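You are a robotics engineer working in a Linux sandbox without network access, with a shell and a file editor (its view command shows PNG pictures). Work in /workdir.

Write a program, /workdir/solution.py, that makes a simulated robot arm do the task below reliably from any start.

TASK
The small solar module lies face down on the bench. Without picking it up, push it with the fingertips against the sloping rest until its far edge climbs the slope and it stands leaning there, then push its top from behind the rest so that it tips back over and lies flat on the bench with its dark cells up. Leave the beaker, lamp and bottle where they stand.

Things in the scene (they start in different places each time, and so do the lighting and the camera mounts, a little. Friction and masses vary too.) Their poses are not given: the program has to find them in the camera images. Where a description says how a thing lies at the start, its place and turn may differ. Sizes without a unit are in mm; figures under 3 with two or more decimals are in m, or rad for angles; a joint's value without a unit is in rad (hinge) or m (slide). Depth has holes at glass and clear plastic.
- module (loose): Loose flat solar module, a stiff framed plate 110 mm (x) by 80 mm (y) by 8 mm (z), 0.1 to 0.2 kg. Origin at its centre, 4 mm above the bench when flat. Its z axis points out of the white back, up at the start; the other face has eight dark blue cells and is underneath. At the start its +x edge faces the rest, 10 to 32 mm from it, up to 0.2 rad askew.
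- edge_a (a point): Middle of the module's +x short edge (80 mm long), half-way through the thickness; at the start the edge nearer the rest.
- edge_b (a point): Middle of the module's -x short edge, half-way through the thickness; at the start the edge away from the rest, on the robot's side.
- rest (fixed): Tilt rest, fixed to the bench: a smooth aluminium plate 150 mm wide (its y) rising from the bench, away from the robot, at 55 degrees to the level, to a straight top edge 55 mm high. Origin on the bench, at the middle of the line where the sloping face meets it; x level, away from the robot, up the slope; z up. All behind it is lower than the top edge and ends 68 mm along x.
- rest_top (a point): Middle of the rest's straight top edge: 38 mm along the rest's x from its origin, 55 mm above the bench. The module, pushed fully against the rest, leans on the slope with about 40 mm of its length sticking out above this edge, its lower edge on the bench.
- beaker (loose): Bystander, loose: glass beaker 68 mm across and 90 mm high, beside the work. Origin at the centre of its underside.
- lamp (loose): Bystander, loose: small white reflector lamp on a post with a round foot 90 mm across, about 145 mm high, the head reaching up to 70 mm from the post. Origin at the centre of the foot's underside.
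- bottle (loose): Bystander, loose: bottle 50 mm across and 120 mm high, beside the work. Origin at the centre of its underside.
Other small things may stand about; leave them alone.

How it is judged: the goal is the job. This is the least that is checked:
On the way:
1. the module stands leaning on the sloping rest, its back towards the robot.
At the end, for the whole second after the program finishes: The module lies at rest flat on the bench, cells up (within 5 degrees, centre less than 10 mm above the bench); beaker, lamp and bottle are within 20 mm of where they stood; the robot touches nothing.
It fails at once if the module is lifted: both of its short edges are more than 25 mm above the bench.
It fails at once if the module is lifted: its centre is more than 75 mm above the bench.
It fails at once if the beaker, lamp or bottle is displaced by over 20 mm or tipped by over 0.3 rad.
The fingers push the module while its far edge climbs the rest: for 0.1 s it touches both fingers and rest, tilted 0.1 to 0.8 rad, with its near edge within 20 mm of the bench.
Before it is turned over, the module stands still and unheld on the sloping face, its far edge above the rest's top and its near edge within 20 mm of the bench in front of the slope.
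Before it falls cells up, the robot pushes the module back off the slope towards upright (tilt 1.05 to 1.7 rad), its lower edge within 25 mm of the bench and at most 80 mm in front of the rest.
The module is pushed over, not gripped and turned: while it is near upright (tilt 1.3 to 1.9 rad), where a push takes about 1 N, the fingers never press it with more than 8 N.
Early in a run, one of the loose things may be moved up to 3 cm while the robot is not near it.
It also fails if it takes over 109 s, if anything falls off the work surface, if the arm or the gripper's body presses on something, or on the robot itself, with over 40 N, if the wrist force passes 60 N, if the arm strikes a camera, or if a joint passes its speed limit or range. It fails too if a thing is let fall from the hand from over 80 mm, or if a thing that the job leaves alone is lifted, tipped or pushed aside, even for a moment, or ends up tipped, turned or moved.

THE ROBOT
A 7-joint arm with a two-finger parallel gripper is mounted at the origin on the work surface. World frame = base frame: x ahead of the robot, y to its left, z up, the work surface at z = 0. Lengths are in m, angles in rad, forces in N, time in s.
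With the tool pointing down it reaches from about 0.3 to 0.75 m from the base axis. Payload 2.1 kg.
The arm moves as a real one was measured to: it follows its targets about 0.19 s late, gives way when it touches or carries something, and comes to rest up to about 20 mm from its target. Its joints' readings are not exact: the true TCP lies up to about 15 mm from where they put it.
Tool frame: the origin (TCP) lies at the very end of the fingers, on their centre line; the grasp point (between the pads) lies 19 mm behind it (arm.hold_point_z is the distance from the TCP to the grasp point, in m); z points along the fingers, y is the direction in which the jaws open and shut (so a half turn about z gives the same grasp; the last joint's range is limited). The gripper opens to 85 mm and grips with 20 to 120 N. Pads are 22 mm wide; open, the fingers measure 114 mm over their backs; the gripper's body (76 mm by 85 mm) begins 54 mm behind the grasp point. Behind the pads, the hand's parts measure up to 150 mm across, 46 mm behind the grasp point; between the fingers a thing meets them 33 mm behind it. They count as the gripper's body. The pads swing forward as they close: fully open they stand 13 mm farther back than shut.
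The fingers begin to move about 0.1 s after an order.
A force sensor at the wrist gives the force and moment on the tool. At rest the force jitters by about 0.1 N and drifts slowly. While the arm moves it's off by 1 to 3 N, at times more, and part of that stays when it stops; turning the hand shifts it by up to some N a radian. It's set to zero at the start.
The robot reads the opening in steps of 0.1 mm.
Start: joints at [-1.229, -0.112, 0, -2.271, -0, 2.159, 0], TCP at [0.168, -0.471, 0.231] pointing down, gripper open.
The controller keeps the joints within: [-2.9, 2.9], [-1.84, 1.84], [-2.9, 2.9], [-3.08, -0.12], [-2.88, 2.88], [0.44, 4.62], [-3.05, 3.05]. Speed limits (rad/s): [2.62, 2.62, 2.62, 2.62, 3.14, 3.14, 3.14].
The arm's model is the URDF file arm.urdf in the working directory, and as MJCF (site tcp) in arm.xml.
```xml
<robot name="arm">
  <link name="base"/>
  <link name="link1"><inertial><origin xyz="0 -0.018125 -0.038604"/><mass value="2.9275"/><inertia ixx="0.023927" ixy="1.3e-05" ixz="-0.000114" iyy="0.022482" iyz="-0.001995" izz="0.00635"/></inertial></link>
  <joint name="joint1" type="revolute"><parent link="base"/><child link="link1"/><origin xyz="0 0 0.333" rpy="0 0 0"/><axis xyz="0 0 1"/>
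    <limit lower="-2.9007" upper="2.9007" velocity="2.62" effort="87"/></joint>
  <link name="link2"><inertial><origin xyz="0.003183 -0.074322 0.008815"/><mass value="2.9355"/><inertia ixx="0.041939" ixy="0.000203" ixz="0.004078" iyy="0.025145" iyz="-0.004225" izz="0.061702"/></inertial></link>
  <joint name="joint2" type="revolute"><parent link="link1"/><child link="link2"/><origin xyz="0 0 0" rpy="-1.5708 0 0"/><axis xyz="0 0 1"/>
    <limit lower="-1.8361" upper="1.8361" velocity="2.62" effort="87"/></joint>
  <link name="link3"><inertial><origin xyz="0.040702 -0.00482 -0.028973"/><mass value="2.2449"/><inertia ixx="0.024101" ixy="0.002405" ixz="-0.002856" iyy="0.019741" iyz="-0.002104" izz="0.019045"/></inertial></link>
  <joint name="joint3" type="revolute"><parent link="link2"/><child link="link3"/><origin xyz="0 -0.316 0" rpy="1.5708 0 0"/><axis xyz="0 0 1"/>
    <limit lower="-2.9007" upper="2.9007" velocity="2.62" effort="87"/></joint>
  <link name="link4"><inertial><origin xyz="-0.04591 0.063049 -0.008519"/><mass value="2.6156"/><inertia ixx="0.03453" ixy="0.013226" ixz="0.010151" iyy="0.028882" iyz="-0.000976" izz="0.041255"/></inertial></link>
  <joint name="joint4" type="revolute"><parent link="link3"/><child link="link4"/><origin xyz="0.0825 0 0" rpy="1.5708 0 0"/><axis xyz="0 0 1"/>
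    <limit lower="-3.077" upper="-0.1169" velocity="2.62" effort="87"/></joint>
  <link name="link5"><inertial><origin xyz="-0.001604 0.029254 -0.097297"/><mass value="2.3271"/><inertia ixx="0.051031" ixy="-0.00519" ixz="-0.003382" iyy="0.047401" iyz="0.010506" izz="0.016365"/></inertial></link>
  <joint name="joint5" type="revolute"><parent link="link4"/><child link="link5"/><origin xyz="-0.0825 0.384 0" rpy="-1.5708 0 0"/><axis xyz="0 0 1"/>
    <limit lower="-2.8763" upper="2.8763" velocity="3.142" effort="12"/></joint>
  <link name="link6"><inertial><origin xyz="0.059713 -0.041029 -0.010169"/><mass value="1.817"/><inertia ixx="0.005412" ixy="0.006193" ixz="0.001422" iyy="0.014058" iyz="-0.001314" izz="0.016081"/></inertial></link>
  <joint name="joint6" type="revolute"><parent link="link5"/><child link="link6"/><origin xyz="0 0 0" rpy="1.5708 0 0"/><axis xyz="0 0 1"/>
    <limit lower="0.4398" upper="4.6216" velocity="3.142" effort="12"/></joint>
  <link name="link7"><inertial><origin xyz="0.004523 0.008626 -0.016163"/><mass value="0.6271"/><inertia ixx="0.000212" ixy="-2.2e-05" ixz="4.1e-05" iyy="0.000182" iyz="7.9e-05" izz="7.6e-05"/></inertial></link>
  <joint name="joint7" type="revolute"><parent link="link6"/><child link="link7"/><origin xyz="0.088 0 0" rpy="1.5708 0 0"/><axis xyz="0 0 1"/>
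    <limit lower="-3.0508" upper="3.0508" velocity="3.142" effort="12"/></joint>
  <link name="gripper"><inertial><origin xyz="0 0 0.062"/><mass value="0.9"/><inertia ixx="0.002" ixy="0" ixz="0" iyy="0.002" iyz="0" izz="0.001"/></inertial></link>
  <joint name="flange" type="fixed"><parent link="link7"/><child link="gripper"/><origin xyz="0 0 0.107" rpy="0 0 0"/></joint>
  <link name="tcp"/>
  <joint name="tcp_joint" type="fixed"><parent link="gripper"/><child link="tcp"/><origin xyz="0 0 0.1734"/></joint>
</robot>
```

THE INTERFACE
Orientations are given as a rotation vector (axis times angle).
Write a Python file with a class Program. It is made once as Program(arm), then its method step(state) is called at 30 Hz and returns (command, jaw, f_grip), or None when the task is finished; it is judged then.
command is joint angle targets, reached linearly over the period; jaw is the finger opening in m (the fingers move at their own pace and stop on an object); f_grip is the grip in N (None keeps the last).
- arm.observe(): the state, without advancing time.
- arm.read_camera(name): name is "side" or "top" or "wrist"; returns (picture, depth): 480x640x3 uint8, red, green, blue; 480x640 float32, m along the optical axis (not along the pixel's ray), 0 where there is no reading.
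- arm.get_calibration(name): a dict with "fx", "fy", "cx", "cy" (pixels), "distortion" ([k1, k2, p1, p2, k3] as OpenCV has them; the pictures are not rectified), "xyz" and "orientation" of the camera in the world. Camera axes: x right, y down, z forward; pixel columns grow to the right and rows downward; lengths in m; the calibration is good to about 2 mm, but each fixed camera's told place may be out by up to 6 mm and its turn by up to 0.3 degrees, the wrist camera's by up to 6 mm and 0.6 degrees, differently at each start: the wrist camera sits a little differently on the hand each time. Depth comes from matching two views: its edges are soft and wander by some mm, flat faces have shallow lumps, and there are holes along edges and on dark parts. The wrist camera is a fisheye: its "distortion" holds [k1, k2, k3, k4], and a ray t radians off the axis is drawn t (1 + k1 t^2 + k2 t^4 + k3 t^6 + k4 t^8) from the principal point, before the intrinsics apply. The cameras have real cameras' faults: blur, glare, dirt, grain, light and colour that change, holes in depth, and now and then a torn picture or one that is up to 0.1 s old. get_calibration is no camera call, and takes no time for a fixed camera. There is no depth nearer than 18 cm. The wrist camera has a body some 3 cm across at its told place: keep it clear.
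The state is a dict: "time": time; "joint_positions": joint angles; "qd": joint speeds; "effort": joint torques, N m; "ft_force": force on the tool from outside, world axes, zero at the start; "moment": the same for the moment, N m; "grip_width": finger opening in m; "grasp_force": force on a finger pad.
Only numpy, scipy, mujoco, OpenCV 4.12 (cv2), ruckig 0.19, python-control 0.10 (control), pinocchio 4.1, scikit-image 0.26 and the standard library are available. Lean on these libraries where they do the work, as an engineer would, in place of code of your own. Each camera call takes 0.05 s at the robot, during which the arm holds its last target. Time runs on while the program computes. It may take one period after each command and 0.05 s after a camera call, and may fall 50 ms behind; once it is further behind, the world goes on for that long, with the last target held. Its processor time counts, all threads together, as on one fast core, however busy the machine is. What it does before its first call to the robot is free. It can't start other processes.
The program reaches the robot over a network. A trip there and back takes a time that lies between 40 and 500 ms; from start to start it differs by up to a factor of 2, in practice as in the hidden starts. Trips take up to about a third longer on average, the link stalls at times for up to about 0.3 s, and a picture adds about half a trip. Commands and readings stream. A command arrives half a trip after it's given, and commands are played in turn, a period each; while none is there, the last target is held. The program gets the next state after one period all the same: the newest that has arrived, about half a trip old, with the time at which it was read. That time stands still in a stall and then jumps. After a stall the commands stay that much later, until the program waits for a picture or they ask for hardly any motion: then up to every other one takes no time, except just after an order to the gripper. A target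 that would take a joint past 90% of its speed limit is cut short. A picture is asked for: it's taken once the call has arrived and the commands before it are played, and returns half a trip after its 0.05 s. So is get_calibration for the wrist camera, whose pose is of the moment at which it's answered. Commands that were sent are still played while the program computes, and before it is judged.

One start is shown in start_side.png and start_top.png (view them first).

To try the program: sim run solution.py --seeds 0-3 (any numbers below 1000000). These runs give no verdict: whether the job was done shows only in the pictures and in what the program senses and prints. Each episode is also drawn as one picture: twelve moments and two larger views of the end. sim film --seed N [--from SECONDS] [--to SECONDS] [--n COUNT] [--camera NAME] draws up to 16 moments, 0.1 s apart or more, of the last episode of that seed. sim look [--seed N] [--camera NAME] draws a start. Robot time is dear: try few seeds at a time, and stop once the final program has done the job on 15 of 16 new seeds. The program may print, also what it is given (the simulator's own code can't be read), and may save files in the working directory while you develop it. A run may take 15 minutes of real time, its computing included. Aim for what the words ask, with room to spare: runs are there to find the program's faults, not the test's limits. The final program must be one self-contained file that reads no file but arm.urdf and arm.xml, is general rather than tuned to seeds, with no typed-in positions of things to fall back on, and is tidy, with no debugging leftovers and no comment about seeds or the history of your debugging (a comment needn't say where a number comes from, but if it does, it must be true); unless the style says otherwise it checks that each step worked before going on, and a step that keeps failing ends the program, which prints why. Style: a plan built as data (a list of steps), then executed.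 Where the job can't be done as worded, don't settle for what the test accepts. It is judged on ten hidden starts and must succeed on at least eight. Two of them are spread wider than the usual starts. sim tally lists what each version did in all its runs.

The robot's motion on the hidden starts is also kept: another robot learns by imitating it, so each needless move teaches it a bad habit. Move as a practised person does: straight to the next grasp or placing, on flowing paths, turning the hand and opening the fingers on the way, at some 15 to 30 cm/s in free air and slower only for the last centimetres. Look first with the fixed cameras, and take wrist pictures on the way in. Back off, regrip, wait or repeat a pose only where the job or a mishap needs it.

View /workdir/start_side.png

View /workdir/start_top.png

```bash
cd /workdir; ls -la; cat arm.xml; sim --help; nproc
```

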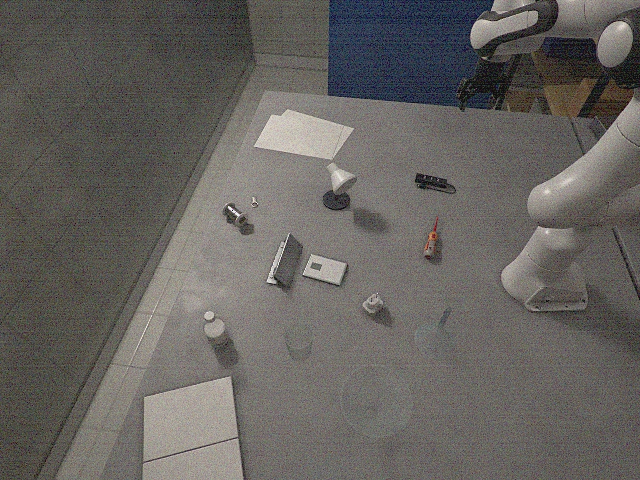

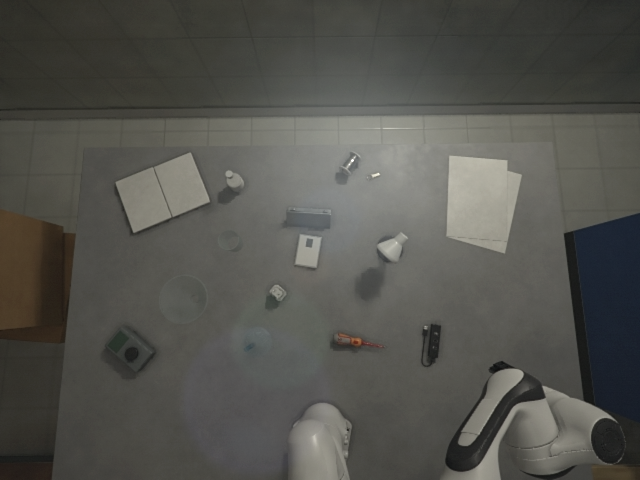

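```text
total 1008
drwxr-xr-x  3 agent agent   4096 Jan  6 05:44 .
drwxr-xr-x 23 root  root    4096 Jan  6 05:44 ..
-rw-r--r--  1 agent agent   3548 Jan  1  1970 arm.urdf
-rw-r--r--  1 agent agent   2518 Jan  1  1970 arm.xml
drwxr-xr-x  2 agent agent   4096 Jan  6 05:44 pics
-rw-r--r--  1 agent agent 700856 Jan  1  1970 start_side.png
-rw-r--r--  1 agent agent 305282 Jan  1  1970 start_top.png
<mujoco model="arm">
  <compiler angle="radian" eulerseq="XYZ"/>
  <worldbody>
    <body name="link1" pos="0 0 0.333" euler="0 0 0">
      <joint name="joint1" axis="0 0 1" range="-2.9007 2.9007" armature="0.14"/>
      <inertial pos="0 -0.018125 -0.038604" mass="2.9275" fullinertia="0.023927 0.022482 0.00635 1.3e-05 -0.000114 -0.001995"/>
      <body name="link2" pos="0 0 0" euler="-1.5708 0 0">
        <joint name="joint2" axis="0 0 1" range="-1.8361 1.8361" armature="0.252"/>
        <inertial pos="0.003183 -0.074322 0.008815" mass="2.9355" fullinertia="0.041939 0.025145 0.061702 0.000203 0.004078 -0.004225"/>
        <body name="link3" pos="0 -0.316 0" euler="1.5708 0 0">
          <joint name="joint3" axis="0 0 1" range="-2.9007 2.9007" armature="0.127"/>
          <inertial pos="0.040702 -0.00482 -0.028973" mass="2.2449" fullinertia="0.024101 0.019741 0.019045 0.002405 -0.002856 -0.002104"/>
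          <body name="link4" pos="0.0825 0 0" euler="1.5708 0 0">
            <joint name="joint4" axis="0 0 1" range="-3.077 -0.1169" armature="0.0602"/>
            <inertial pos="-0.04591 0.063049 -0.008519" mass="2.6156" fullinertia="0.03453 0.028882 0.041255 0.013226 0.010151 -0.000976"/>
            <body name="link5" pos="-0.0825 0.384 0" euler="-1.5708 0 0">
              <joint name="joint5" axis="0 0 1" range="-2.8763 2.8763" armature="0.0346"/>
              <inertial pos="-0.001604 0.029254 -0.097297" mass="2.3271" fullinertia="0.051031 0.047401 0.016365 -0.00519 -0.003382 0.010506"/>
              <body name="link6" pos="0 0 0" euler="1.5708 0 0">
                <joint name="joint6" axis="0 0 1" range="0.4398 4.6216" armature="0.0386"/>
                <inertial pos="0.059713 -0.041029 -0.010169" mass="1.817" fullinertia="0.005412 0.014058 0.016081 0.006193 0.001422 -0.001314"/>
                <body name="link7" pos="0.088 0 0" euler="1.5708 0 0">
                  <joint name="joint7" axis="0 0 1" range="-3.0508 3.0508" armature="0.025"/>
                  <inertial pos="0.004523 0.008626 -0.016163" mass="0.6271" fullinertia="0.000212 0.000182 7.6e-05 -2.2e-05 4.1e-05 7.9e-05"/>
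                  <body name="gripper" pos="0 0 0.107" euler="0 0 0">
                    <inertial pos="0 0 0.062" mass="0.9" diaginertia="0.002 0.002 0.001"/>
                    <site name="tcp" pos="0 0 0.1734"/>
                  </body>
                </body>
              </body>
            </body>
          </body>
        </body>
      </body>
    </body>
  </worldbody>
</mujoco>usage: sim [-h] {run,look,film,tally} ...

positional arguments:
  {run,look,film,tally}

options:
  -h, --help            show this help message and exit
4
```

```bash
cd /workdir; for c in run look film tally; do sim $c --help; done; sim look --seed 1; sim look --seed 2 --camera wrist; ls pics; which python python3; python3 -c "import mujoco,cv2,matplotlib;print(mujoco.__version__)"
```

```text
usage: sim run [-h] [--seeds SEEDS] [--film] program

positional arguments:
  program

options:
  -h, --help     show this help message and exit
  --seeds SEEDS
  --film
usage: sim look [-h] [--seed SEED] [--camera CAMERA]

options:
  -h, --help       show this help message and exit
  --seed SEED
  --camera CAMERA
usage: sim film [-h] [--seed SEED] [--from START] [--to STOP] [--n N]
                [--camera CAMERA]

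options:
  -h, --help       show this help message and exit
  --seed SEED
  --from START
  --to STOP
  --n N
  --camera CAMERA
usage: sim tally [-h] [program]

positional arguments:
  program

options:
  -h, --help  show this help message and exit
picture: /workdir/pics/look_1.png
picture: /workdir/pics/look_2.png
look_1.png
look_2.png
/bin/python
/bin/python3
3.10.0
```

View /workdir/pics/look_1.png

View /workdir/pics/look_2.png

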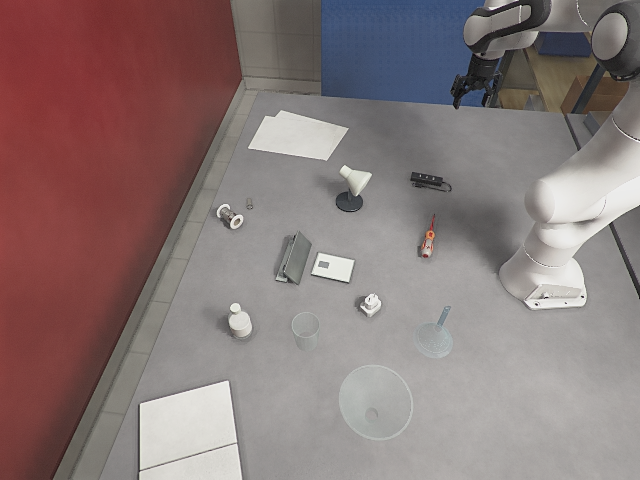

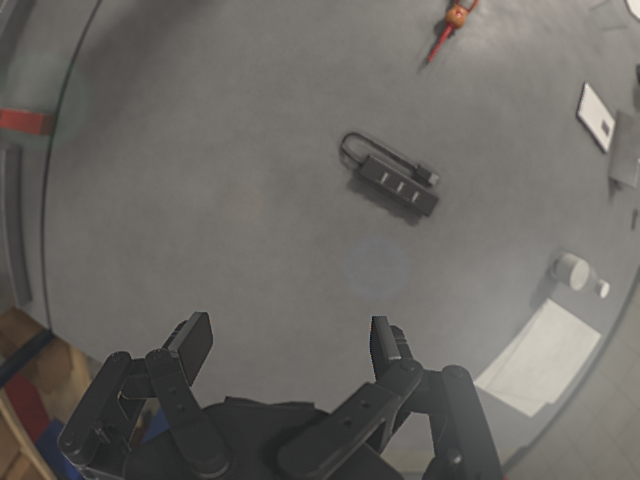

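```bash
mkdir -p /workdir/dev/data; cd /workdir; cat > dev/cap.py <<'E'
import numpy as np, pickle, time, os
class Program:
    def __init__(s, arm):
        s.arm=arm; d={}
        d['s0']=arm.observe()
        for n in ('top','side','wrist'):
            t=arm.observe()['time']
            d[n]=arm.read_camera(n); d[n+'_cal']=arm.get_calibration(n)
            print(n,t,arm.observe()['time'],d[n+'_cal'])
        d['top2']=arm.read_camera('top'); d['side2']=arm.read_camera('side')
        print(d['s0'], [a for a in dir(arm) if a[0]!='_'])
        k=len(os.listdir('dev/data'))
        pickle.dump(d,open('dev/data/cap_%d_%d.pkl'%(k,int(d['top'][0].sum())%1000),'wb'))
    def step(s,st): return None
E
sim run dev/cap.py --seeds 0-9; ls dev/data pics
```

```text
seed 0: ran (6.4 s)
  peaks (forces smoothed over 0.04 s; joint_speed as a share of its limit): {'wrist_N': 0.04, 'joint_speed': 0.0}
  printed:
    top 0.0 0.6 {'fx': 348.24, 'fy': 348.24, 'cx': 324.18, 'cy': 243.70000000000002, 'distortion': array([0., 0., 0., 0., 0.]), 'xyz': array([ 0.3919131 , -0.0154475 ,  1.20180513]), 'orientation': array([-2.14265276,  2.11926908, -0.18405493])}
    side 0.6 1.5583 {'fx': 411.67999999999995, 'fy': 411.67999999999995, 'cx': 319.5, 'cy': 239.5, 'distortion': array([0., 0., 0., 0., 0.]), 'xyz': array([0.4660693 , 0.70585458, 0.96256328]), 'orientation': array([-0.24795552,  2.89546486, -1.02753246])}
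    wrist 1.5583 3.0 {'fx': 299.90000000000003, 'fy': 299.96, 'cx': 322.62, 'cy': 251.208, 'distortion': array([-2.25e-02,  9.90e-04, -1.69e-03, -3.00e-05]), 'xyz': array([ 0.15930503, -0.38709315,  0.37027353]), 'orientation': array([2.78696263, 0.48174915, 0.07715261])}
    {'time': 0.0, 'joint_positions': array([-1.22900202e+00, -1.04545170e-01,  3.90503502e-06, -2.27042348e+00,
           -1.58159067e-07,  2.15922217e+00,  4.04620906e-06]), 'qd': array([-8.58273900e-04, -4.02447843e-04, -5.30123679e-04, -5.54345176e-06,
            3.66562060e-04,  1.63353381e-03, -2.46037275e-04]), 'effort': array([-5.89568841e-03, -2.80192606e+01, -9.30610555e-02,  2.33802616e+01,
            6.64521799e-01,  2.54050426e+00, -2.94283485e-02]), 'ft_force': array([0., 0., 0.]), 'moment': array([-0.00242208, -0.00156669, -0.00364319]), 'grasp_force': 0.0, 'grip_width': 0.085344} ['Unreachable', 'get_calibration', 'hold_point_z', 'observe', 'read_camera']
seed 1: ran (4.35 s)
  peaks (forces smoothed over 0.04 s; joint_speed as a share of its limit): {'wrist_N': 0.04, 'joint_speed': 0.0}
  printed:
    top 0.0 0.3917 {'fx': 348.24, 'fy': 348.24, 'cx': 324.18, 'cy': 243.70000000000002, 'distortion': array([0., 0., 0., 0., 0.]), 'xyz': array([0.39127266, 0.00522847, 1.18369284]), 'orientation': array([-2.15737938,  2.12201484, -0.21808898])}
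    side 0.3917 0.8833 {'fx': 411.67999999999995, 'fy': 411.67999999999995, 'cx': 319.5, 'cy': 239.5, 'distortion': array([0., 0., 0., 0., 0.]), 'xyz': array([0.48254749, 0.70328941, 0.95838579]), 'orientation': array([-0.18835012,  2.91232068, -1.03701742])}
    wrist 0.8833 1.8 {'fx': 299.90000000000003, 'fy': 299.96, 'cx': 322.62, 'cy': 251.208, 'distortion': array([-2.25e-02,  9.90e-04, -1.69e-03, -3.00e-05]), 'xyz': array([ 0.15930046, -0.3870948 ,  0.3702662 ]), 'orientation': array([2.78696239, 0.4817493 , 0.07715265])}
    {'time': 0.0, 'joint_positions': array([-1.22899956e+00, -1.04542920e-01,  4.80376190e-07, -2.27042593e+00,
            5.35539316e-07,  2.15922866e+00, -8.07614536e-07]), 'qd': array([-7.42168834e-04, -1.07582544e-04,  9.84692415e-04,  6.81328428e-04,
            4.66227431e-04,  1.03085787e-03, -1.85662863e-05]), 'effort': array([-4.99975220e-03, -2.80125940e+01, -8.98561700e-02,  2.33881974e+01,
            6.70460336e-01,  2.54306471e+00, -2.95327298e-02]), 'ft_force': array([0., 0., 0.]), 'moment': array([ 0.00359513, -0.0082255 ,  0.0024336 ]), 'grasp_force': 0.0, 'grip_width': 0.085344} ['Unreachable', 'get_calibration', 'hold_point_z', 'observe', 'read_camera']
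seed 2: ran (5.66 s)
  peaks (forces smoothed over 0.04 s; joint_speed as a share of its limit): {'wrist_N': 0.04, 'joint_speed': 0.0}
  printed:
    top 0.0 0.5083 {'fx': 348.24, 'fy': 348.24, 'cx': 324.18, 'cy': 243.70000000000002, 'distortion': array([0., 0., 0., 0., 0.]), 'xyz': array([ 0.3890916 , -0.0234302 ,  1.18493896]), 'orientation': array([-2.11690261,  2.11760461, -0.15004927])}
    side 0.5083 1.2667 {'fx': 411.67999999999995, 'fy': 411.67999999999995, 'cx': 319.5, 'cy': 239.5, 'distortion': array([0., 0., 0., 0., 0.]), 'xyz': array([0.46754665, 0.71419946, 0.96650817]), 'orientation': array([-0.27347448,  2.89715741, -1.03513522])}
    wrist 1.2667 2.5417 {'fx': 299.90000000000003, 'fy': 299.96, 'cx': 322.62, 'cy': 251.208, 'distortion': array([-2.25e-02,  9.90e-04, -1.69e-03, -3.00e-05]), 'xyz': array([ 0.15929015, -0.3870918 ,  0.37025584]), 'orientation': array([2.78696244, 0.48174889, 0.07715291])}
    {'time': 0.0, 'joint_positions': array([-1.22899625e+00, -1.04542835e-01,  2.05976784e-06, -2.27042371e+00,
           -2.13617760e-06,  2.15923063e+00,  8.28946781e-07]), 'qd': array([ 0.00043065,  0.00020921,  0.00060325, -0.00058438,  0.00036821,
            0.00062573, -0.000264  ]), 'effort': array([-6.01595672e-03, -2.80187131e+01, -9.98199551e-02,  2.33801889e+01,
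            6.66348189e-01,  2.54095672e+00, -3.66393480e-02]), 'ft_force': array([0., 0., 0.]), 'moment': array([ 0.00090542,  0.00472365, -0.00257267]), 'grasp_force': 0.0, 'grip_width': 0.085344} ['Unreachable', 'get_calibration', 'hold_point_z', 'observe', 'read_camera']
seed 3: ran (4.93 s)
  peaks (forces smoothed over 0.04 s; joint_speed as a share of its limit): {'wrist_N': 0.04, 'joint_speed': 0.0}
  printed:
    top 0.0 0.4667 {'fx': 348.24, 'fy': 348.24, 'cx': 324.18, 'cy': 243.70000000000002, 'distortion': array([0., 0., 0., 0., 0.]), 'xyz': array([ 0.41799675, -0.02694537,  1.21784891]), 'orientation': array([-2.16640448,  2.13512231, -0.13624471])}
    side 0.4667 1.075 {'fx': 411.67999999999995, 'fy': 411.67999999999995, 'cx': 319.5, 'cy': 239.5, 'distortion': array([0., 0., 0., 0., 0.]), 'xyz': array([0.4834864 , 0.71636211, 0.95535943]), 'orientation': array([-0.22368797,  2.91952986, -1.01621899])}
    wrist 1.075 2.1917 {'fx': 299.90000000000003, 'fy': 299.96, 'cx': 322.62, 'cy': 251.208, 'distortion': array([-2.25e-02,  9.90e-04, -1.69e-03, -3.00e-05]), 'xyz': array([ 0.15929996, -0.38709103,  0.37026894]), 'orientation': array([2.78696259, 0.48174904, 0.07715274])}
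    {'time': 0.0, 'joint_positions': array([-1.22899864e+00, -1.04543277e-01, -3.92947050e-07, -2.27042399e+00,
            3.84061910e-06,  2.15922737e+00,  1.60329139e-06]), 'qd': array([ 1.62044048e-05,  3.65907467e-04, -2.92499165e-05, -3.99516444e-04,
           -1.64546568e-05, -5.49185881e-05, -3.67539277e-04]), 'effort': array([ 7.52396509e-04, -2.80158663e+01, -9.63393882e-02,  2.33741006e+01,
            6.66174869e-01,  2.54482619e+00, -2.81413784e-02]), 'ft_force': array([0., 0., 0.]), 'moment': array([-0.00239272, -0.00332631, -0.00508651]), 'grasp_force': 0.0, 'grip_width': 0.085344} ['Unreachable', 'get_calibration', 'hold_point_z', 'observe', 'read_camera']
seed 4: ran (6.29 s)
  peaks (forces smoothed over 0.04 s; joint_speed as a share of its limit): {'wrist_N': 0.04, 'joint_speed': 0.0}
  printed:
    top 0.0 0.5167 {'fx': 348.24, 'fy': 348.24, 'cx': 324.18, 'cy': 243.70000000000002, 'distortion': array([0., 0., 0., 0., 0.]), 'xyz': array([ 0.40796227, -0.02394702,  1.20747802]), 'orientation': array([-2.10074091,  2.15915798, -0.18168148])}
    side 0.5167 1.5 {'fx': 411.67999999999995, 'fy': 411.67999999999995, 'cx': 319.5, 'cy': 239.5, 'distortion': array([0., 0., 0., 0., 0.]), 'xyz': array([0.45908467, 0.71477146, 0.95649072]), 'orientation': array([-0.26921056,  2.88072082, -1.02631234])}
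    wrist 1.5 2.8167 {'fx': 299.90000000000003, 'fy': 299.96, 'cx': 322.62, 'cy': 251.208, 'distortion': array([-2.25e-02,  9.90e-04, -1.69e-03, -3.00e-05]), 'xyz': array([ 0.15930224, -0.38709734,  0.37026604]), 'orientation': array([2.78696272, 0.48174879, 0.07715277])}
    {'time': 0.0, 'joint_positions': array([-1.22899898e+00, -1.04542816e-01,  1.36632673e-06, -2.27042202e+00,
            1.04779232e-06,  2.15922720e+00, -3.72566511e-06]), 'qd': array([-0.00029386, -0.0004262 , -0.00023707,  0.00018171,  0.00028806,
            0.00026913, -0.0003696 ]), 'effort': array([-3.62352570e-03, -2.80241085e+01, -9.87755862e-02,  2.33814114e+01,
            6.63142143e-01,  2.54973318e+00, -3.82543350e-02]), 'ft_force': array([0., 0., 0.]), 'moment': array([ 0.00944777, -0.00678578,  0.01014582]), 'grasp_force': 0.0, 'grip_width': 0.085344} ['Unreachable', 'get_calibration', 'hold_point_z', 'observe', 'read_camera']
seed 5: ran (6.32 s)
  peaks (forces smoothed over 0.04 s; joint_speed as a share of its limit): {'wrist_N': 0.04, 'joint_speed': 0.0}
  printed:
    top 0.0 0.6083 {'fx': 348.24, 'fy': 348.24, 'cx': 324.18, 'cy': 243.70000000000002, 'distortion': array([0., 0., 0., 0., 0.]), 'xyz': array([ 0.39511206, -0.01571887,  1.2151625 ]), 'orientation': array([-2.13219448,  2.14591064, -0.18182676])}
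    side 0.6083 1.5 {'fx': 411.67999999999995, 'fy': 411.67999999999995, 'cx': 319.5, 'cy': 239.5, 'distortion': array([0., 0., 0., 0., 0.]), 'xyz': array([0.4724936 , 0.70284425, 0.97667281]), 'orientation': array([-0.18477647,  2.91146123, -1.00943849])}
    wrist 1.5 2.9583 {'fx': 299.90000000000003, 'fy': 299.96, 'cx': 322.62, 'cy': 251.208, 'distortion': array([-2.25e-02,  9.90e-04, -1.69e-03, -3.00e-05]), 'xyz': array([ 0.15929282, -0.3870902 ,  0.37026067]), 'orientation': array([2.7869626 , 0.48174864, 0.07715292])}
    {'time': 0.0, 'joint_positions': array([-1.22899845e+00, -1.04545420e-01,  7.27797835e-07, -2.27042774e+00,
            1.51428712e-06,  2.15922412e+00, -4.46943469e-06]), 'qd': array([-4.53729576e-04, -7.77428303e-04,  3.68880000e-04, -1.79206636e-05,
            3.33521809e-04, -5.73211770e-04, -8.29937253e-04]), 'effort': array([-8.42896747e-04, -2.80257277e+01, -9.26655267e-02,  2.33710319e+01,
            6.61939136e-01,  2.53930108e+00, -2.67078032e-02]), 'ft_force': array([0., 0., 0.]), 'moment': array([-0.00079844,  0.00213718,  0.00342593]), 'grasp_force': 0.0, 'grip_width': 0.085344} ['Unreachable', 'get_calibration', 'hold_point_z', 'observe', 'read_camera']
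seed 6: ran (6.1 s)
  peaks (forces smoothed over 0.04 s; joint_speed as a share of its limit): {'wrist_N': 0.04, 'joint_speed': 0.0}
  printed:
    top 0.0 0.525 {'fx': 348.24, 'fy': 348.24, 'cx': 324.18, 'cy': 243.70000000000002, 'distortion': array([0., 0., 0., 0., 0.]), 'xyz': array([ 0.38692243, -0.0108194 ,  1.18188102]), 'orientation': array([-2.14679391,  2.10506429, -0.21838237])}
    side 0.525 1.4917 {'fx': 411.67999999999995, 'fy': 411.67999999999995, 'cx': 319.5, 'cy': 239.5, 'distortion': array([0., 0., 0., 0., 0.]), 'xyz': array([0.46759849, 0.72957671, 0.94911618]), 'orientation': array([-0.24311858,  2.89440532, -1.02807976])}
    wrist 1.4917 2.8667 {'fx': 299.90000000000003, 'fy': 299.96, 'cx': 322.62, 'cy': 251.208, 'distortion': array([-2.25e-02,  9.90e-04, -1.69e-03, -3.00e-05]), 'xyz': array([ 0.15930065, -0.38709362,  0.37026748]), 'orientation': array([2.78696261, 0.48174883, 0.07715268])}
    {'time': 0.0, 'joint_positions': array([-1.22900224e+00, -1.04545823e-01,  6.39100245e-07, -2.27042505e+00,
           -2.95227459e-06,  2.15923021e+00, -2.20607671e-07]), 'qd': array([-1.19515096e-05, -4.88359703e-04, -1.25932024e-04,  2.40439982e-04,
            1.45146173e-04,  2.20625670e-04, -2.94406771e-04]), 'effort': array([ 2.03008852e-03, -2.80129394e+01, -9.27765466e-02,  2.33814575e+01,
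            6.58993328e-01,  2.54437394e+00, -3.41872313e-02]), 'ft_force': array([0., 0., 0.]), 'moment': array([0.00415649, 0.00151259, 0.00192781]), 'grasp_force': 0.0, 'grip_width': 0.085344} ['Unreachable', 'get_calibration', 'hold_point_z', 'observe', 'read_camera']
seed 7: ran (6.5 s)
  peaks (forces smoothed over 0.04 s; joint_speed as a share of its limit): {'wrist_N': 0.04, 'joint_speed': 0.0}
  printed:
    top 0.0 0.7417 {'fx': 348.24, 'fy': 348.24, 'cx': 324.18, 'cy': 243.70000000000002, 'distortion': array([0., 0., 0., 0., 0.]), 'xyz': array([ 0.3761351 , -0.01556741,  1.19216716]), 'orientation': array([-2.14456372,  2.0846139 , -0.1871009 ])}
    side 0.7417 1.6583 {'fx': 411.67999999999995, 'fy': 411.67999999999995, 'cx': 319.5, 'cy': 239.5, 'distortion': array([0., 0., 0., 0., 0.]), 'xyz': array([0.45870877, 0.69992772, 0.95640415]), 'orientation': array([-0.21270607,  2.89840278, -1.0032216 ])}
    wrist 1.6583 3.075 {'fx': 299.90000000000003, 'fy': 299.96, 'cx': 322.62, 'cy': 251.208, 'distortion': array([-2.25e-02,  9.90e-04, -1.69e-03, -3.00e-05]), 'xyz': array([ 0.15929879, -0.38709679,  0.37026216]), 'orientation': array([2.78696257, 0.48174902, 0.07715278])}
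    {'time': 0.0, 'joint_positions': array([-1.22900134e+00, -1.04542732e-01,  1.15870066e-07, -2.27042868e+00,
            1.06758834e-06,  2.15922491e+00, -3.49687534e-07]), 'qd': array([-2.83517570e-05, -3.92541695e-06,  7.79006448e-04, -4.60578955e-04,
            2.76127044e-04,  7.38803096e-04, -6.66925108e-04]), 'effort': array([ 7.78354683e-03, -2.80233358e+01, -1.03864158e-01,  2.33876268e+01,
            6.62651976e-01,  2.53333697e+00, -2.89383663e-02]), 'ft_force': array([0., 0., 0.]), 'moment': array([-0.00507371,  0.00339779,  0.00920483]), 'grasp_force': 0.0, 'grip_width': 0.085344} ['Unreachable', 'get_calibration', 'hold_point_z', 'observe', 'read_camera']
seed 8: ran (6.82 s)
  peaks (forces smoothed over 0.04 s; joint_speed as a share of its limit): {'wrist_N': 0.04, 'joint_speed': 0.0}
  printed:
    top 0.0 0.7 {'fx': 348.24, 'fy': 348.24, 'cx': 324.18, 'cy': 243.70000000000002, 'distortion': array([0., 0., 0., 0., 0.]), 'xyz': array([ 0.39124398, -0.00126188,  1.21804704]), 'orientation': array([-2.16108587,  2.11359964, -0.19362583])}
    side 0.7 1.675 {'fx': 411.67999999999995, 'fy': 411.67999999999995, 'cx': 319.5, 'cy': 239.5, 'distortion': array([0., 0., 0., 0., 0.]), 'xyz': array([0.49088864, 0.72358172, 0.95741328]), 'orientation': array([-0.26279528,  2.89971133, -1.05443267])}
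    wrist 1.675 3.3 {'fx': 299.90000000000003, 'fy': 299.96, 'cx': 322.62, 'cy': 251.208, 'distortion': array([-2.25e-02,  9.90e-04, -1.69e-03, -3.00e-05]), 'xyz': array([ 0.15928879, -0.38708986,  0.37025585]), 'orientation': array([2.7869625 , 0.48174919, 0.07715276])}
    {'time': 0.0, 'joint_positions': array([-1.22899940e+00, -1.04544421e-01, -3.73795850e-06, -2.27042233e+00,
            2.75034869e-06,  2.15923098e+00,  2.01929941e-06]), 'qd': array([-3.25882842e-05, -6.41132011e-05,  1.42081641e-04,  1.86502282e-04,
            2.07047657e-04, -1.48979168e-04, -1.04941279e-03]), 'effort': array([ 7.60029765e-03, -2.80248557e+01, -9.75947505e-02,  2.33733544e+01,
            6.67638286e-01,  2.54156967e+00, -3.52085806e-02]), 'ft_force': array([0., 0., 0.]), 'moment': array([-0.00103928,  0.00558984, -0.00594493]), 'grasp_force': 0.0, 'grip_width': 0.085344} ['Unreachable', 'get_calibration', 'hold_point_z', 'observe', 'read_camera']
seed 9: ran (6.33 s)
  peaks (forces smoothed over 0.04 s; joint_speed as a share of its limit): {'wrist_N': 0.04, 'joint_speed': 0.0}
  printed:
    top 0.0 0.6917 {'fx': 348.24, 'fy': 348.24, 'cx': 324.18, 'cy': 243.70000000000002, 'distortion': array([0., 0., 0., 0., 0.]), 'xyz': array([ 0.40601141, -0.02056855,  1.20060367]), 'orientation': array([-2.13897398,  2.10566963, -0.16940674])}
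    side 0.6917 1.5917 {'fx': 411.67999999999995, 'fy': 411.67999999999995, 'cx': 319.5, 'cy': 239.5, 'distortion': array([0., 0., 0., 0., 0.]), 'xyz': array([0.45830502, 0.72679257, 0.96084415]), 'orientation': array([-0.29145141,  2.89130137, -1.01863307])}
    wrist 1.5917 3.0333 {'fx': 299.90000000000003, 'fy': 299.96, 'cx': 322.62, 'cy': 251.208, 'distortion': array([-2.25e-02,  9.90e-04, -1.69e-03, -3.00e-05]), 'xyz': array([ 0.15929772, -0.38710046,  0.37025755]), 'orientation': array([2.78696263, 0.48174897, 0.07715285])}
    {'time': 0.0, 'joint_positions': array([-1.22899645e+00, -1.04546383e-01,  4.54687735e-06, -2.27041933e+00,
           -2.82967798e-06,  2.15922900e+00,  7.01823420e-07]), 'qd': array([-3.01814470e-04, -1.24293234e-04,  2.60837365e-04, -3.81862470e-04,
           -1.48031966e-05,  5.20169073e-04, -2.46886575e-04]), 'effort': array([-9.04030484e-03, -2.80246410e+01, -8.75643876e-02,  2.33818142e+01,
            6.61474787e-01,  2.53656561e+00, -3.89699989e-02]), 'ft_force': array([0., 0., 0.]), 'moment': array([ 0.00197609,  0.00584165, -0.00033993]), 'grasp_force': 0.0, 'grip_width': 0.085344} ['Unreachable', 'get_calibration', 'hold_point_z', 'observe', 'read_camera']
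10 run
dev/data:
cap_0_357.pkl
cap_1_636.pkl
cap_2_828.pkl
cap_3_223.pkl
cap_4_74.pkl
cap_5_155.pkl
cap_6_755.pkl
cap_7_562.pkl
cap_8_698.pkl
cap_9_865.pkl

pics:
look_1.png
look_2.png
```

```bash
cd /workdir; cat > dev/v.py <<'E'
import numpy as np, pickle, glob, cv2
from scipy.spatial.transform import Rotation as Ro
import matplotlib; matplotlib.use('Agg'); import matplotlib.pyplot as plt
def cloud(d,c):
    v,u=np.mgrid[:480,:640]
    P=np.stack([(u-c['cx'])/c['fx']*d,(v-c['cy'])/c['fy']*d,d],-1)
    return P@Ro.from_rotvec(c['orientation']).as_matrix().T+c['xyz']
fs=sorted(glob.glob('dev/data/cap*'))
fig,ax=plt.subplots(5,4,figsize=(20,20))
for i,f in enumerate(fs[:5]):
    D=pickle.load(open(f,'rb'))
    for j,(n,sl) in enumerate([('top',np.s_[150:330,200:430]),('side',np.s_[170:370,190:430])]):
        im,d=D[n];P=cloud(d,D[n+'_cal']); z=np.where(d>0,P[...,2],np.nan)
        ax[i,2*j].imshow(im[sl]); ax[i,2*j+1].imshow(z[sl],vmin=-.015,vmax=.06,cmap='turbo')
plt.tight_layout();plt.savefig('pics/a.png',dpi=90)
ims=[pickle.load(open(f,'rb'))['top'][0][120:400,130:480] for f in fs]
cv2.imwrite('pics/b.png',np.vstack([np.hstack(ims[:5]),np.hstack(ims[5:])])[...,::-1])
import mujoco
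m=mujoco.MjModel.from_xml_path('arm.xml');d=mujoco.MjData(m);d.qpos[:]=D['s0']['joint_positions'];mujoco.mj_forward(m,d)
R=d.site_xmat[0].reshape(3,3);p=d.site_xpos[0];c=D['wrist_cal']
print(p,R,R.T@(c['xyz']-p),R.T@Ro.from_rotvec(c['orientation']).as_matrix())
E
python dev/v.py
```

View /workdir/pics/a.png

View /workdir/pics/b.png

```text
[ 0.16740945 -0.47055312  0.22796137] [[ 3.35178580e-01 -9.42151995e-01 -2.22205249e-03]
 [-9.42131133e-01 -3.35185945e-01  6.26985453e-03]
 [-6.65195672e-03 -8.05610261e-06 -9.99977875e-01]] [-0.08229025 -0.02033612 -0.14176025] [[-5.49708139e-04  9.48100145e-01  3.17971403e-01]
 [-9.99999844e-01 -4.88146100e-04 -2.73284527e-04]
 [-1.03884600e-04 -3.17971503e-01  9.48100265e-01]]
```

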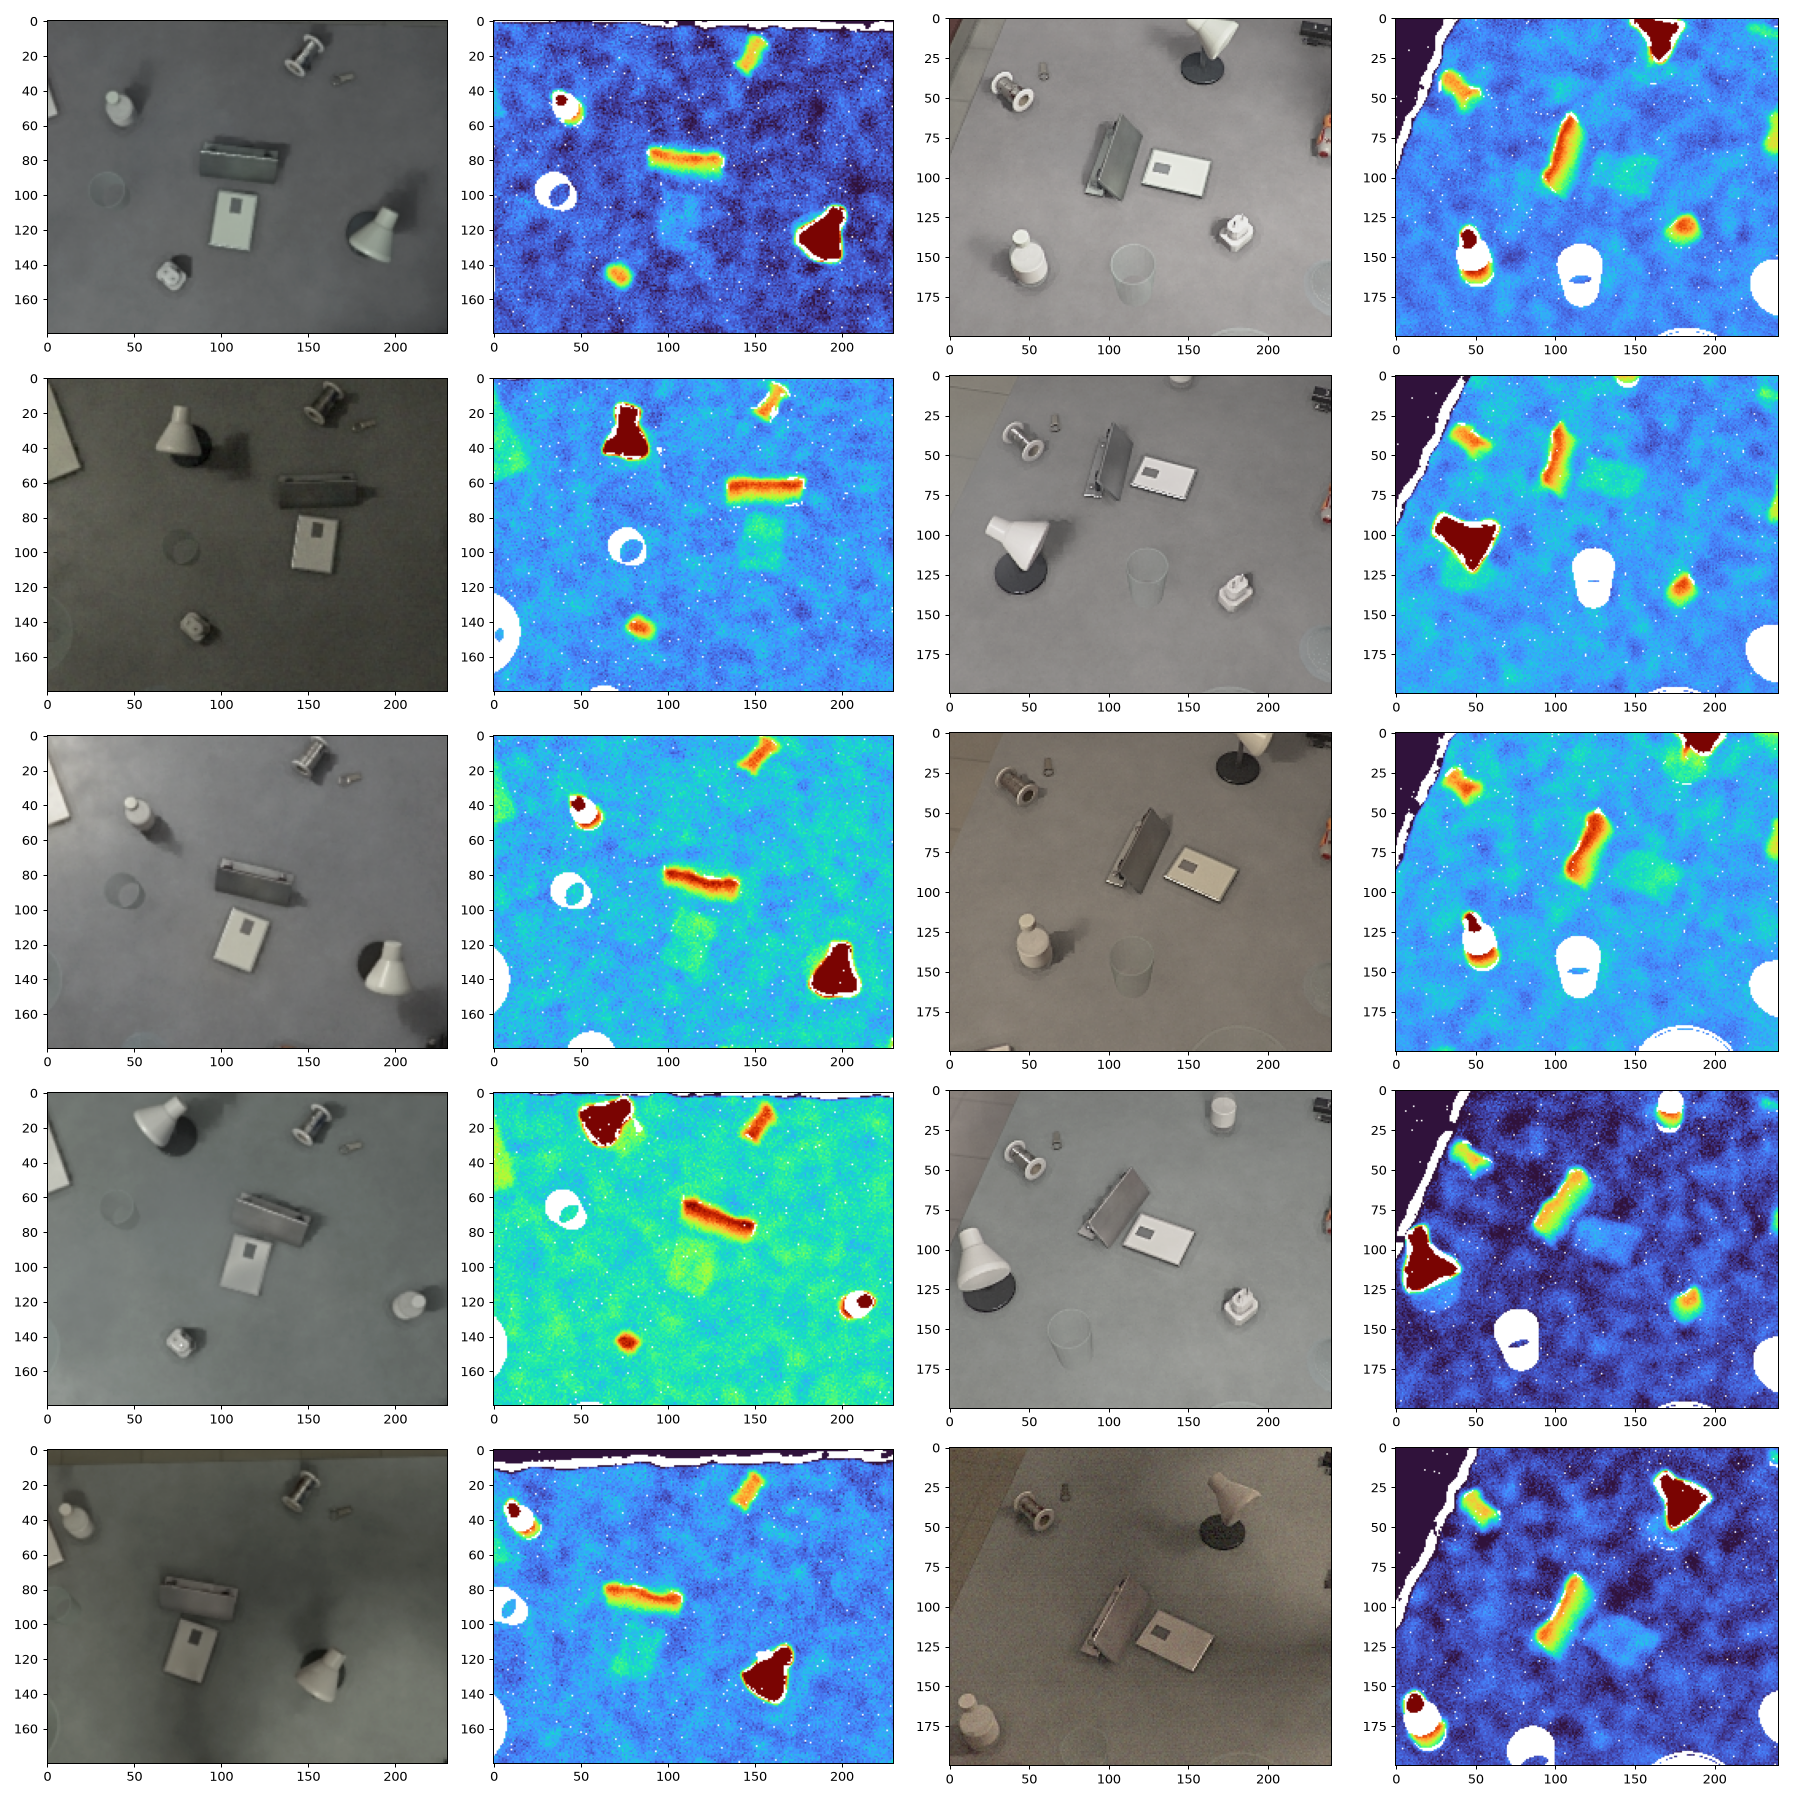

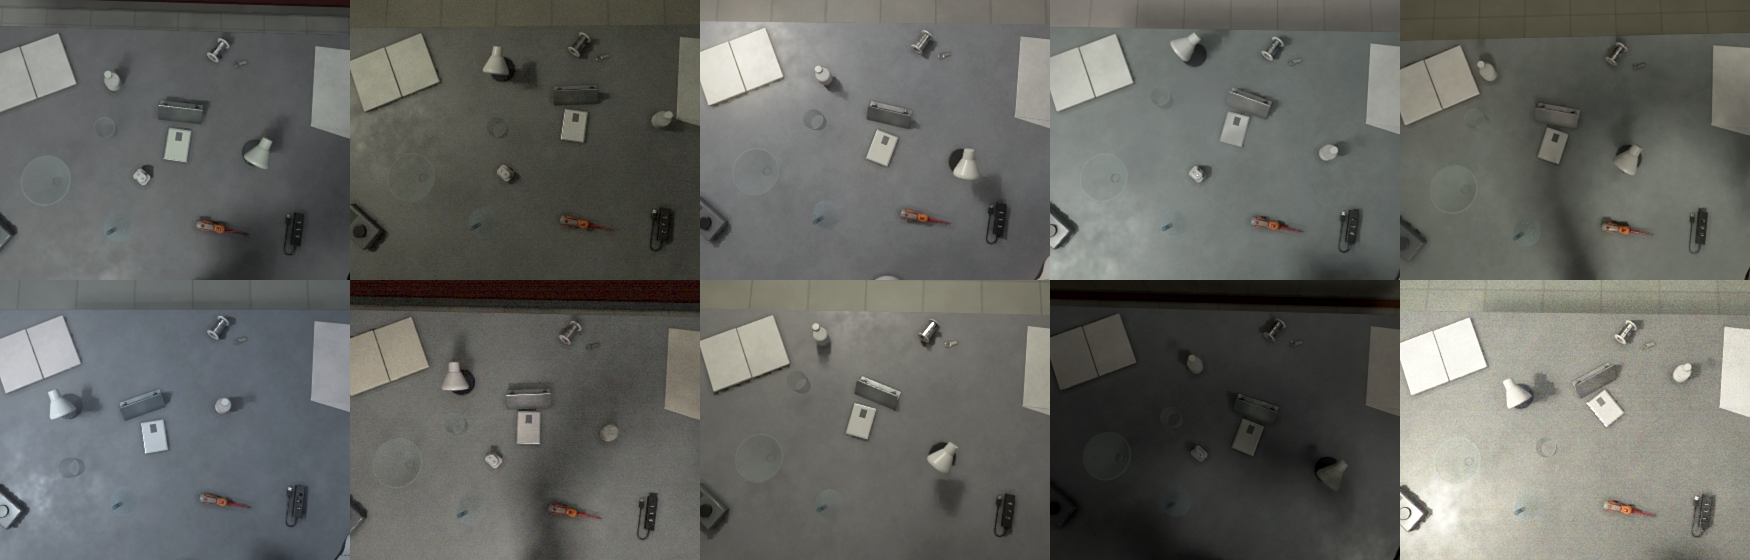

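```bash
cd /workdir; cat > dev/per.py <<'E'
import numpy as np, cv2
from scipy.spatial.transform import Rotation
from scipy import optimize, ndimage
SLOPE=np.radians(55); REST_H=.055; REST_W=.15; REST_RUN=REST_H/np.tan(SLOPE)
LENGTH,WIDTH,THICK=.11,.08,.008
def rot2(a): return np.array([[np.cos(a),-np.sin(a)],[np.sin(a),np.cos(a)]])
class View:
    def __init__(s,pic,depth,cal,fisheye=False):
        s.pic=pic; s.fisheye=fisheye
        s.K=np.array([[cal['fx'],0,cal['cx']],[0,cal['fy'],cal['cy']],[0,0,1.]]); s.D=np.asarray(cal['distortion'],float)
        s.R=Rotation.from_rotvec(cal['orientation']).as_matrix(); s.p=np.array(cal['xyz'],float)
        v,u=np.mgrid[0:480:2,0:640:2]
        px=np.stack([u,v],-1).reshape(-1,1,2).astype(np.float32)
        xy=(cv2.fisheye if fisheye else cv2).undistortPoints(px,s.K,s.D).reshape(-1,2)
        d=depth[::2,::2].ravel(); ok=d>0
        rays=np.c_[xy,np.ones(len(xy))][ok]*d[ok,None]
        s.raw=rays@s.R.T+s.p
    def level(s,centre,radius):
        P=s.raw; P=P[(np.abs(P[:,:2]-centre)<radius).all(1)&(np.abs(P[:,2])<.08)][::3]
        A=np.c_[P[:,:2]-centre,np.ones(len(P))]; c=np.array([0,0,np.median(P[:,2])])
        for tol in (.015,.008,.006):
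            k=np.abs(A@c-P[:,2])<tol; c=np.linalg.lstsq(A[k],P[k,2],rcond=None)[0]
        s.c=c
        bench=(s.raw[:,:2]-centre)@c[:2]+c[2]
        s.points=s.p+(s.raw-s.p)*(s.p[2]/(s.p[2]-bench))[:,None]
    def project(s,P):
        C=(P-s.p)@s.R; r=np.hypot(C[...,0],C[...,1])+1e-9
        if s.fisheye:
            t=np.arctan2(r,C[...,2]); k=np.polyval(np.r_[s.D[::-1],1],t*t)*t/r
        else: k=1/C[...,2]
        return C[...,:2]*k[...,None]*np.diag(s.K)[:2]+s.K[:2,2]
def ridge(x,y):
    return np.where((np.abs(y)<REST_W/2)&(x>0)&(x<REST_RUN),x*np.tan(SLOPE),0)
def find_rest(views):
    cell=.005; lo=np.array([.25,-.5]); n=(140,200)
    S=np.zeros(n);W=np.zeros(n)
    for v in views:
        P=v.points; P=P[P[:,2]>-.03]
        rng=[[lo[0],lo[0]+n[0]*cell],[lo[1],lo[1]+n[1]*cell]]
        W+=np.histogram2d(P[:,0],P[:,1],n,rng)[0]; S+=np.histogram2d(P[:,0],P[:,1],n,rng,weights=np.minimum(P[:,2],.12))[0]
    H=(ndimage.gaussian_filter(S,1)/(ndimage.gaussian_filter(W,1)+.02)).astype(np.float32)
    g=np.stack(np.mgrid[-24:25,-24:25],-1)*cell; best=(np.inf,)
    for yaw in np.arange(-1.2,1.21,.06):
        l=g@rot2(yaw); T=ndimage.gaussian_filter(ridge(l[...,0],l[...,1])+np.where((np.abs(l[...,1])<REST_W/2)&(l[...,0]>=REST_RUN)&(l[...,0]<.05),.045,0),1.2).astype(np.float32)
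        M=((np.abs(l[...,1])<.1)&(l[...,0]>-.04)&(l[...,0]<.09)).astype(np.float32)
        r=cv2.matchTemplate(H,T,cv2.TM_SQDIFF,mask=M)/((T*M)**2).sum()
        i=np.unravel_index(r.argmin(),r.shape)
        if r[i]<best[0]: best=(r[i],np.r_[lo+(np.array(i)+24.5)*cell,yaw],r)
    return best[1],best[0],H,best[2]
E
cat > dev/t1.py <<'E'
import sys;sys.path.insert(0,'dev')
from per import *
import pickle,glob,time
out=[]
for f in sorted(glob.glob('dev/data/cap*')):
    D=pickle.load(open(f,'rb')); t=time.process_time()
    V=[View(*D[n],D[n+'_cal']) for n in ('top','side')]
    for v in V: v.level(np.array([.55,0]),.3)
    t1=time.process_time()
    r,s,H,m=find_rest(V)
    i=np.unravel_index(m.argmin(),m.shape); m2=m.copy(); m2[max(0,i[0]-12):i[0]+12,max(0,i[1]-18):i[1]+18]=9
    print(r.round(3),s,m2.min(),t1-t,time.process_time()-t1,[find_rest([v])[0].round(3) for v in V],V[0].c.round(3),V[1].c.round(3))
    out.append(cv2.applyColorMap(np.clip(H*3500+20,0,255).astype(np.uint8),cv2.COLORMAP_TURBO))
cv2.imwrite('pics/a.png',cv2.resize(np.vstack([np.hstack(out[:5]),np.hstack(out[5:])]),None,fx=2,fy=2))
E
python dev/t1.py
```

View /workdir/pics/a.png

```text
[ 0.612  0.022 -0.06 ] 0.046444133 0.65346617 0.09507859100000005 0.2591333630000001 [array([ 0.612,  0.027, -0.12 ]), array([ 0.612,  0.012, -0.12 ])] [-0.001  0.004 -0.008] [-0.002 -0.001 -0.002]
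[ 0.668 -0.102  0.06 ] 0.047063623 0.6109914 0.08606724200000015 0.25571275300000007 [array([ 0.668, -0.097,  0.06 ]), array([ 0.668, -0.107,  0.06 ])] [ 0.001  0.001 -0.   ] [0.006 0.001 0.001]
[ 0.578  0.003 -0.18 ] 0.049289893 0.6768548 0.08083834500000009 0.2463488599999999 [array([ 0.578,  0.003, -0.18 ]), array([ 0.582,  0.003, -0.18 ])] [-0.001 -0.005  0.005] [ 0.001 -0.003  0.003]
[ 0.643 -0.018 -0.36 ] 0.058439616 0.60737205 0.05812203800000004 0.2224086879999998 [array([ 0.643, -0.018, -0.36 ]), array([ 0.638, -0.022, -0.36 ])] [-0.002 -0.001  0.01 ] [-0.006  0.002 -0.009]
[ 0.617  0.108 -0.18 ] 0.058104653 0.7224664 0.06693756100000003 0.2308173309999999 [array([ 0.617,  0.113, -0.18 ]), array([ 0.622,  0.108, -0.24 ])] [-0.002  0.004 -0.001] [ 0.001  0.001 -0.009]
[0.562 0.142 0.36 ] 0.049828827 0.61645424 0.05954145699999991 0.1918615429999999 [array([0.562, 0.152, 0.3  ]), array([0.562, 0.138, 0.36 ])] [ 0.001  0.    -0.003] [ 0.002  0.002 -0.001]
[0.602 0.027 0.06 ] 0.05278789 0.6160596 0.08833163699999957 0.2284739680000003 [array([0.602, 0.027, 0.06 ]), array([0.602, 0.022, 0.06 ])] [ 0.001 -0.001 -0.004] [ 0.003 -0.002  0.001]
[ 0.617  0.078 -0.36 ] 0.04478091 0.77376974 0.0714232810000004 0.22615129899999964 [array([ 0.617,  0.083, -0.36 ]), array([ 0.617,  0.078, -0.36 ])] [ 0.003 -0.001  0.002] [ 0.    -0.    -0.002]
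[ 0.548 -0.052 -0.24 ] 0.0631788 0.59870833 0.07283638399999948 0.2321339189999998 [array([ 0.552, -0.042, -0.3  ]), array([ 0.548, -0.057, -0.24 ])] [-0.002 -0.002 -0.   ] [ 0.    -0.005  0.006]
[ 0.672 -0.018  0.54 ] 0.067818426 0.5094075 0.06470781899999967 0.2263973899999998 [array([ 0.678, -0.018,  0.54 ]), array([ 0.668, -0.013,  0.54 ])] [ 0.001 -0.003 -0.001] [-0.002  0.004 -0.011]
```

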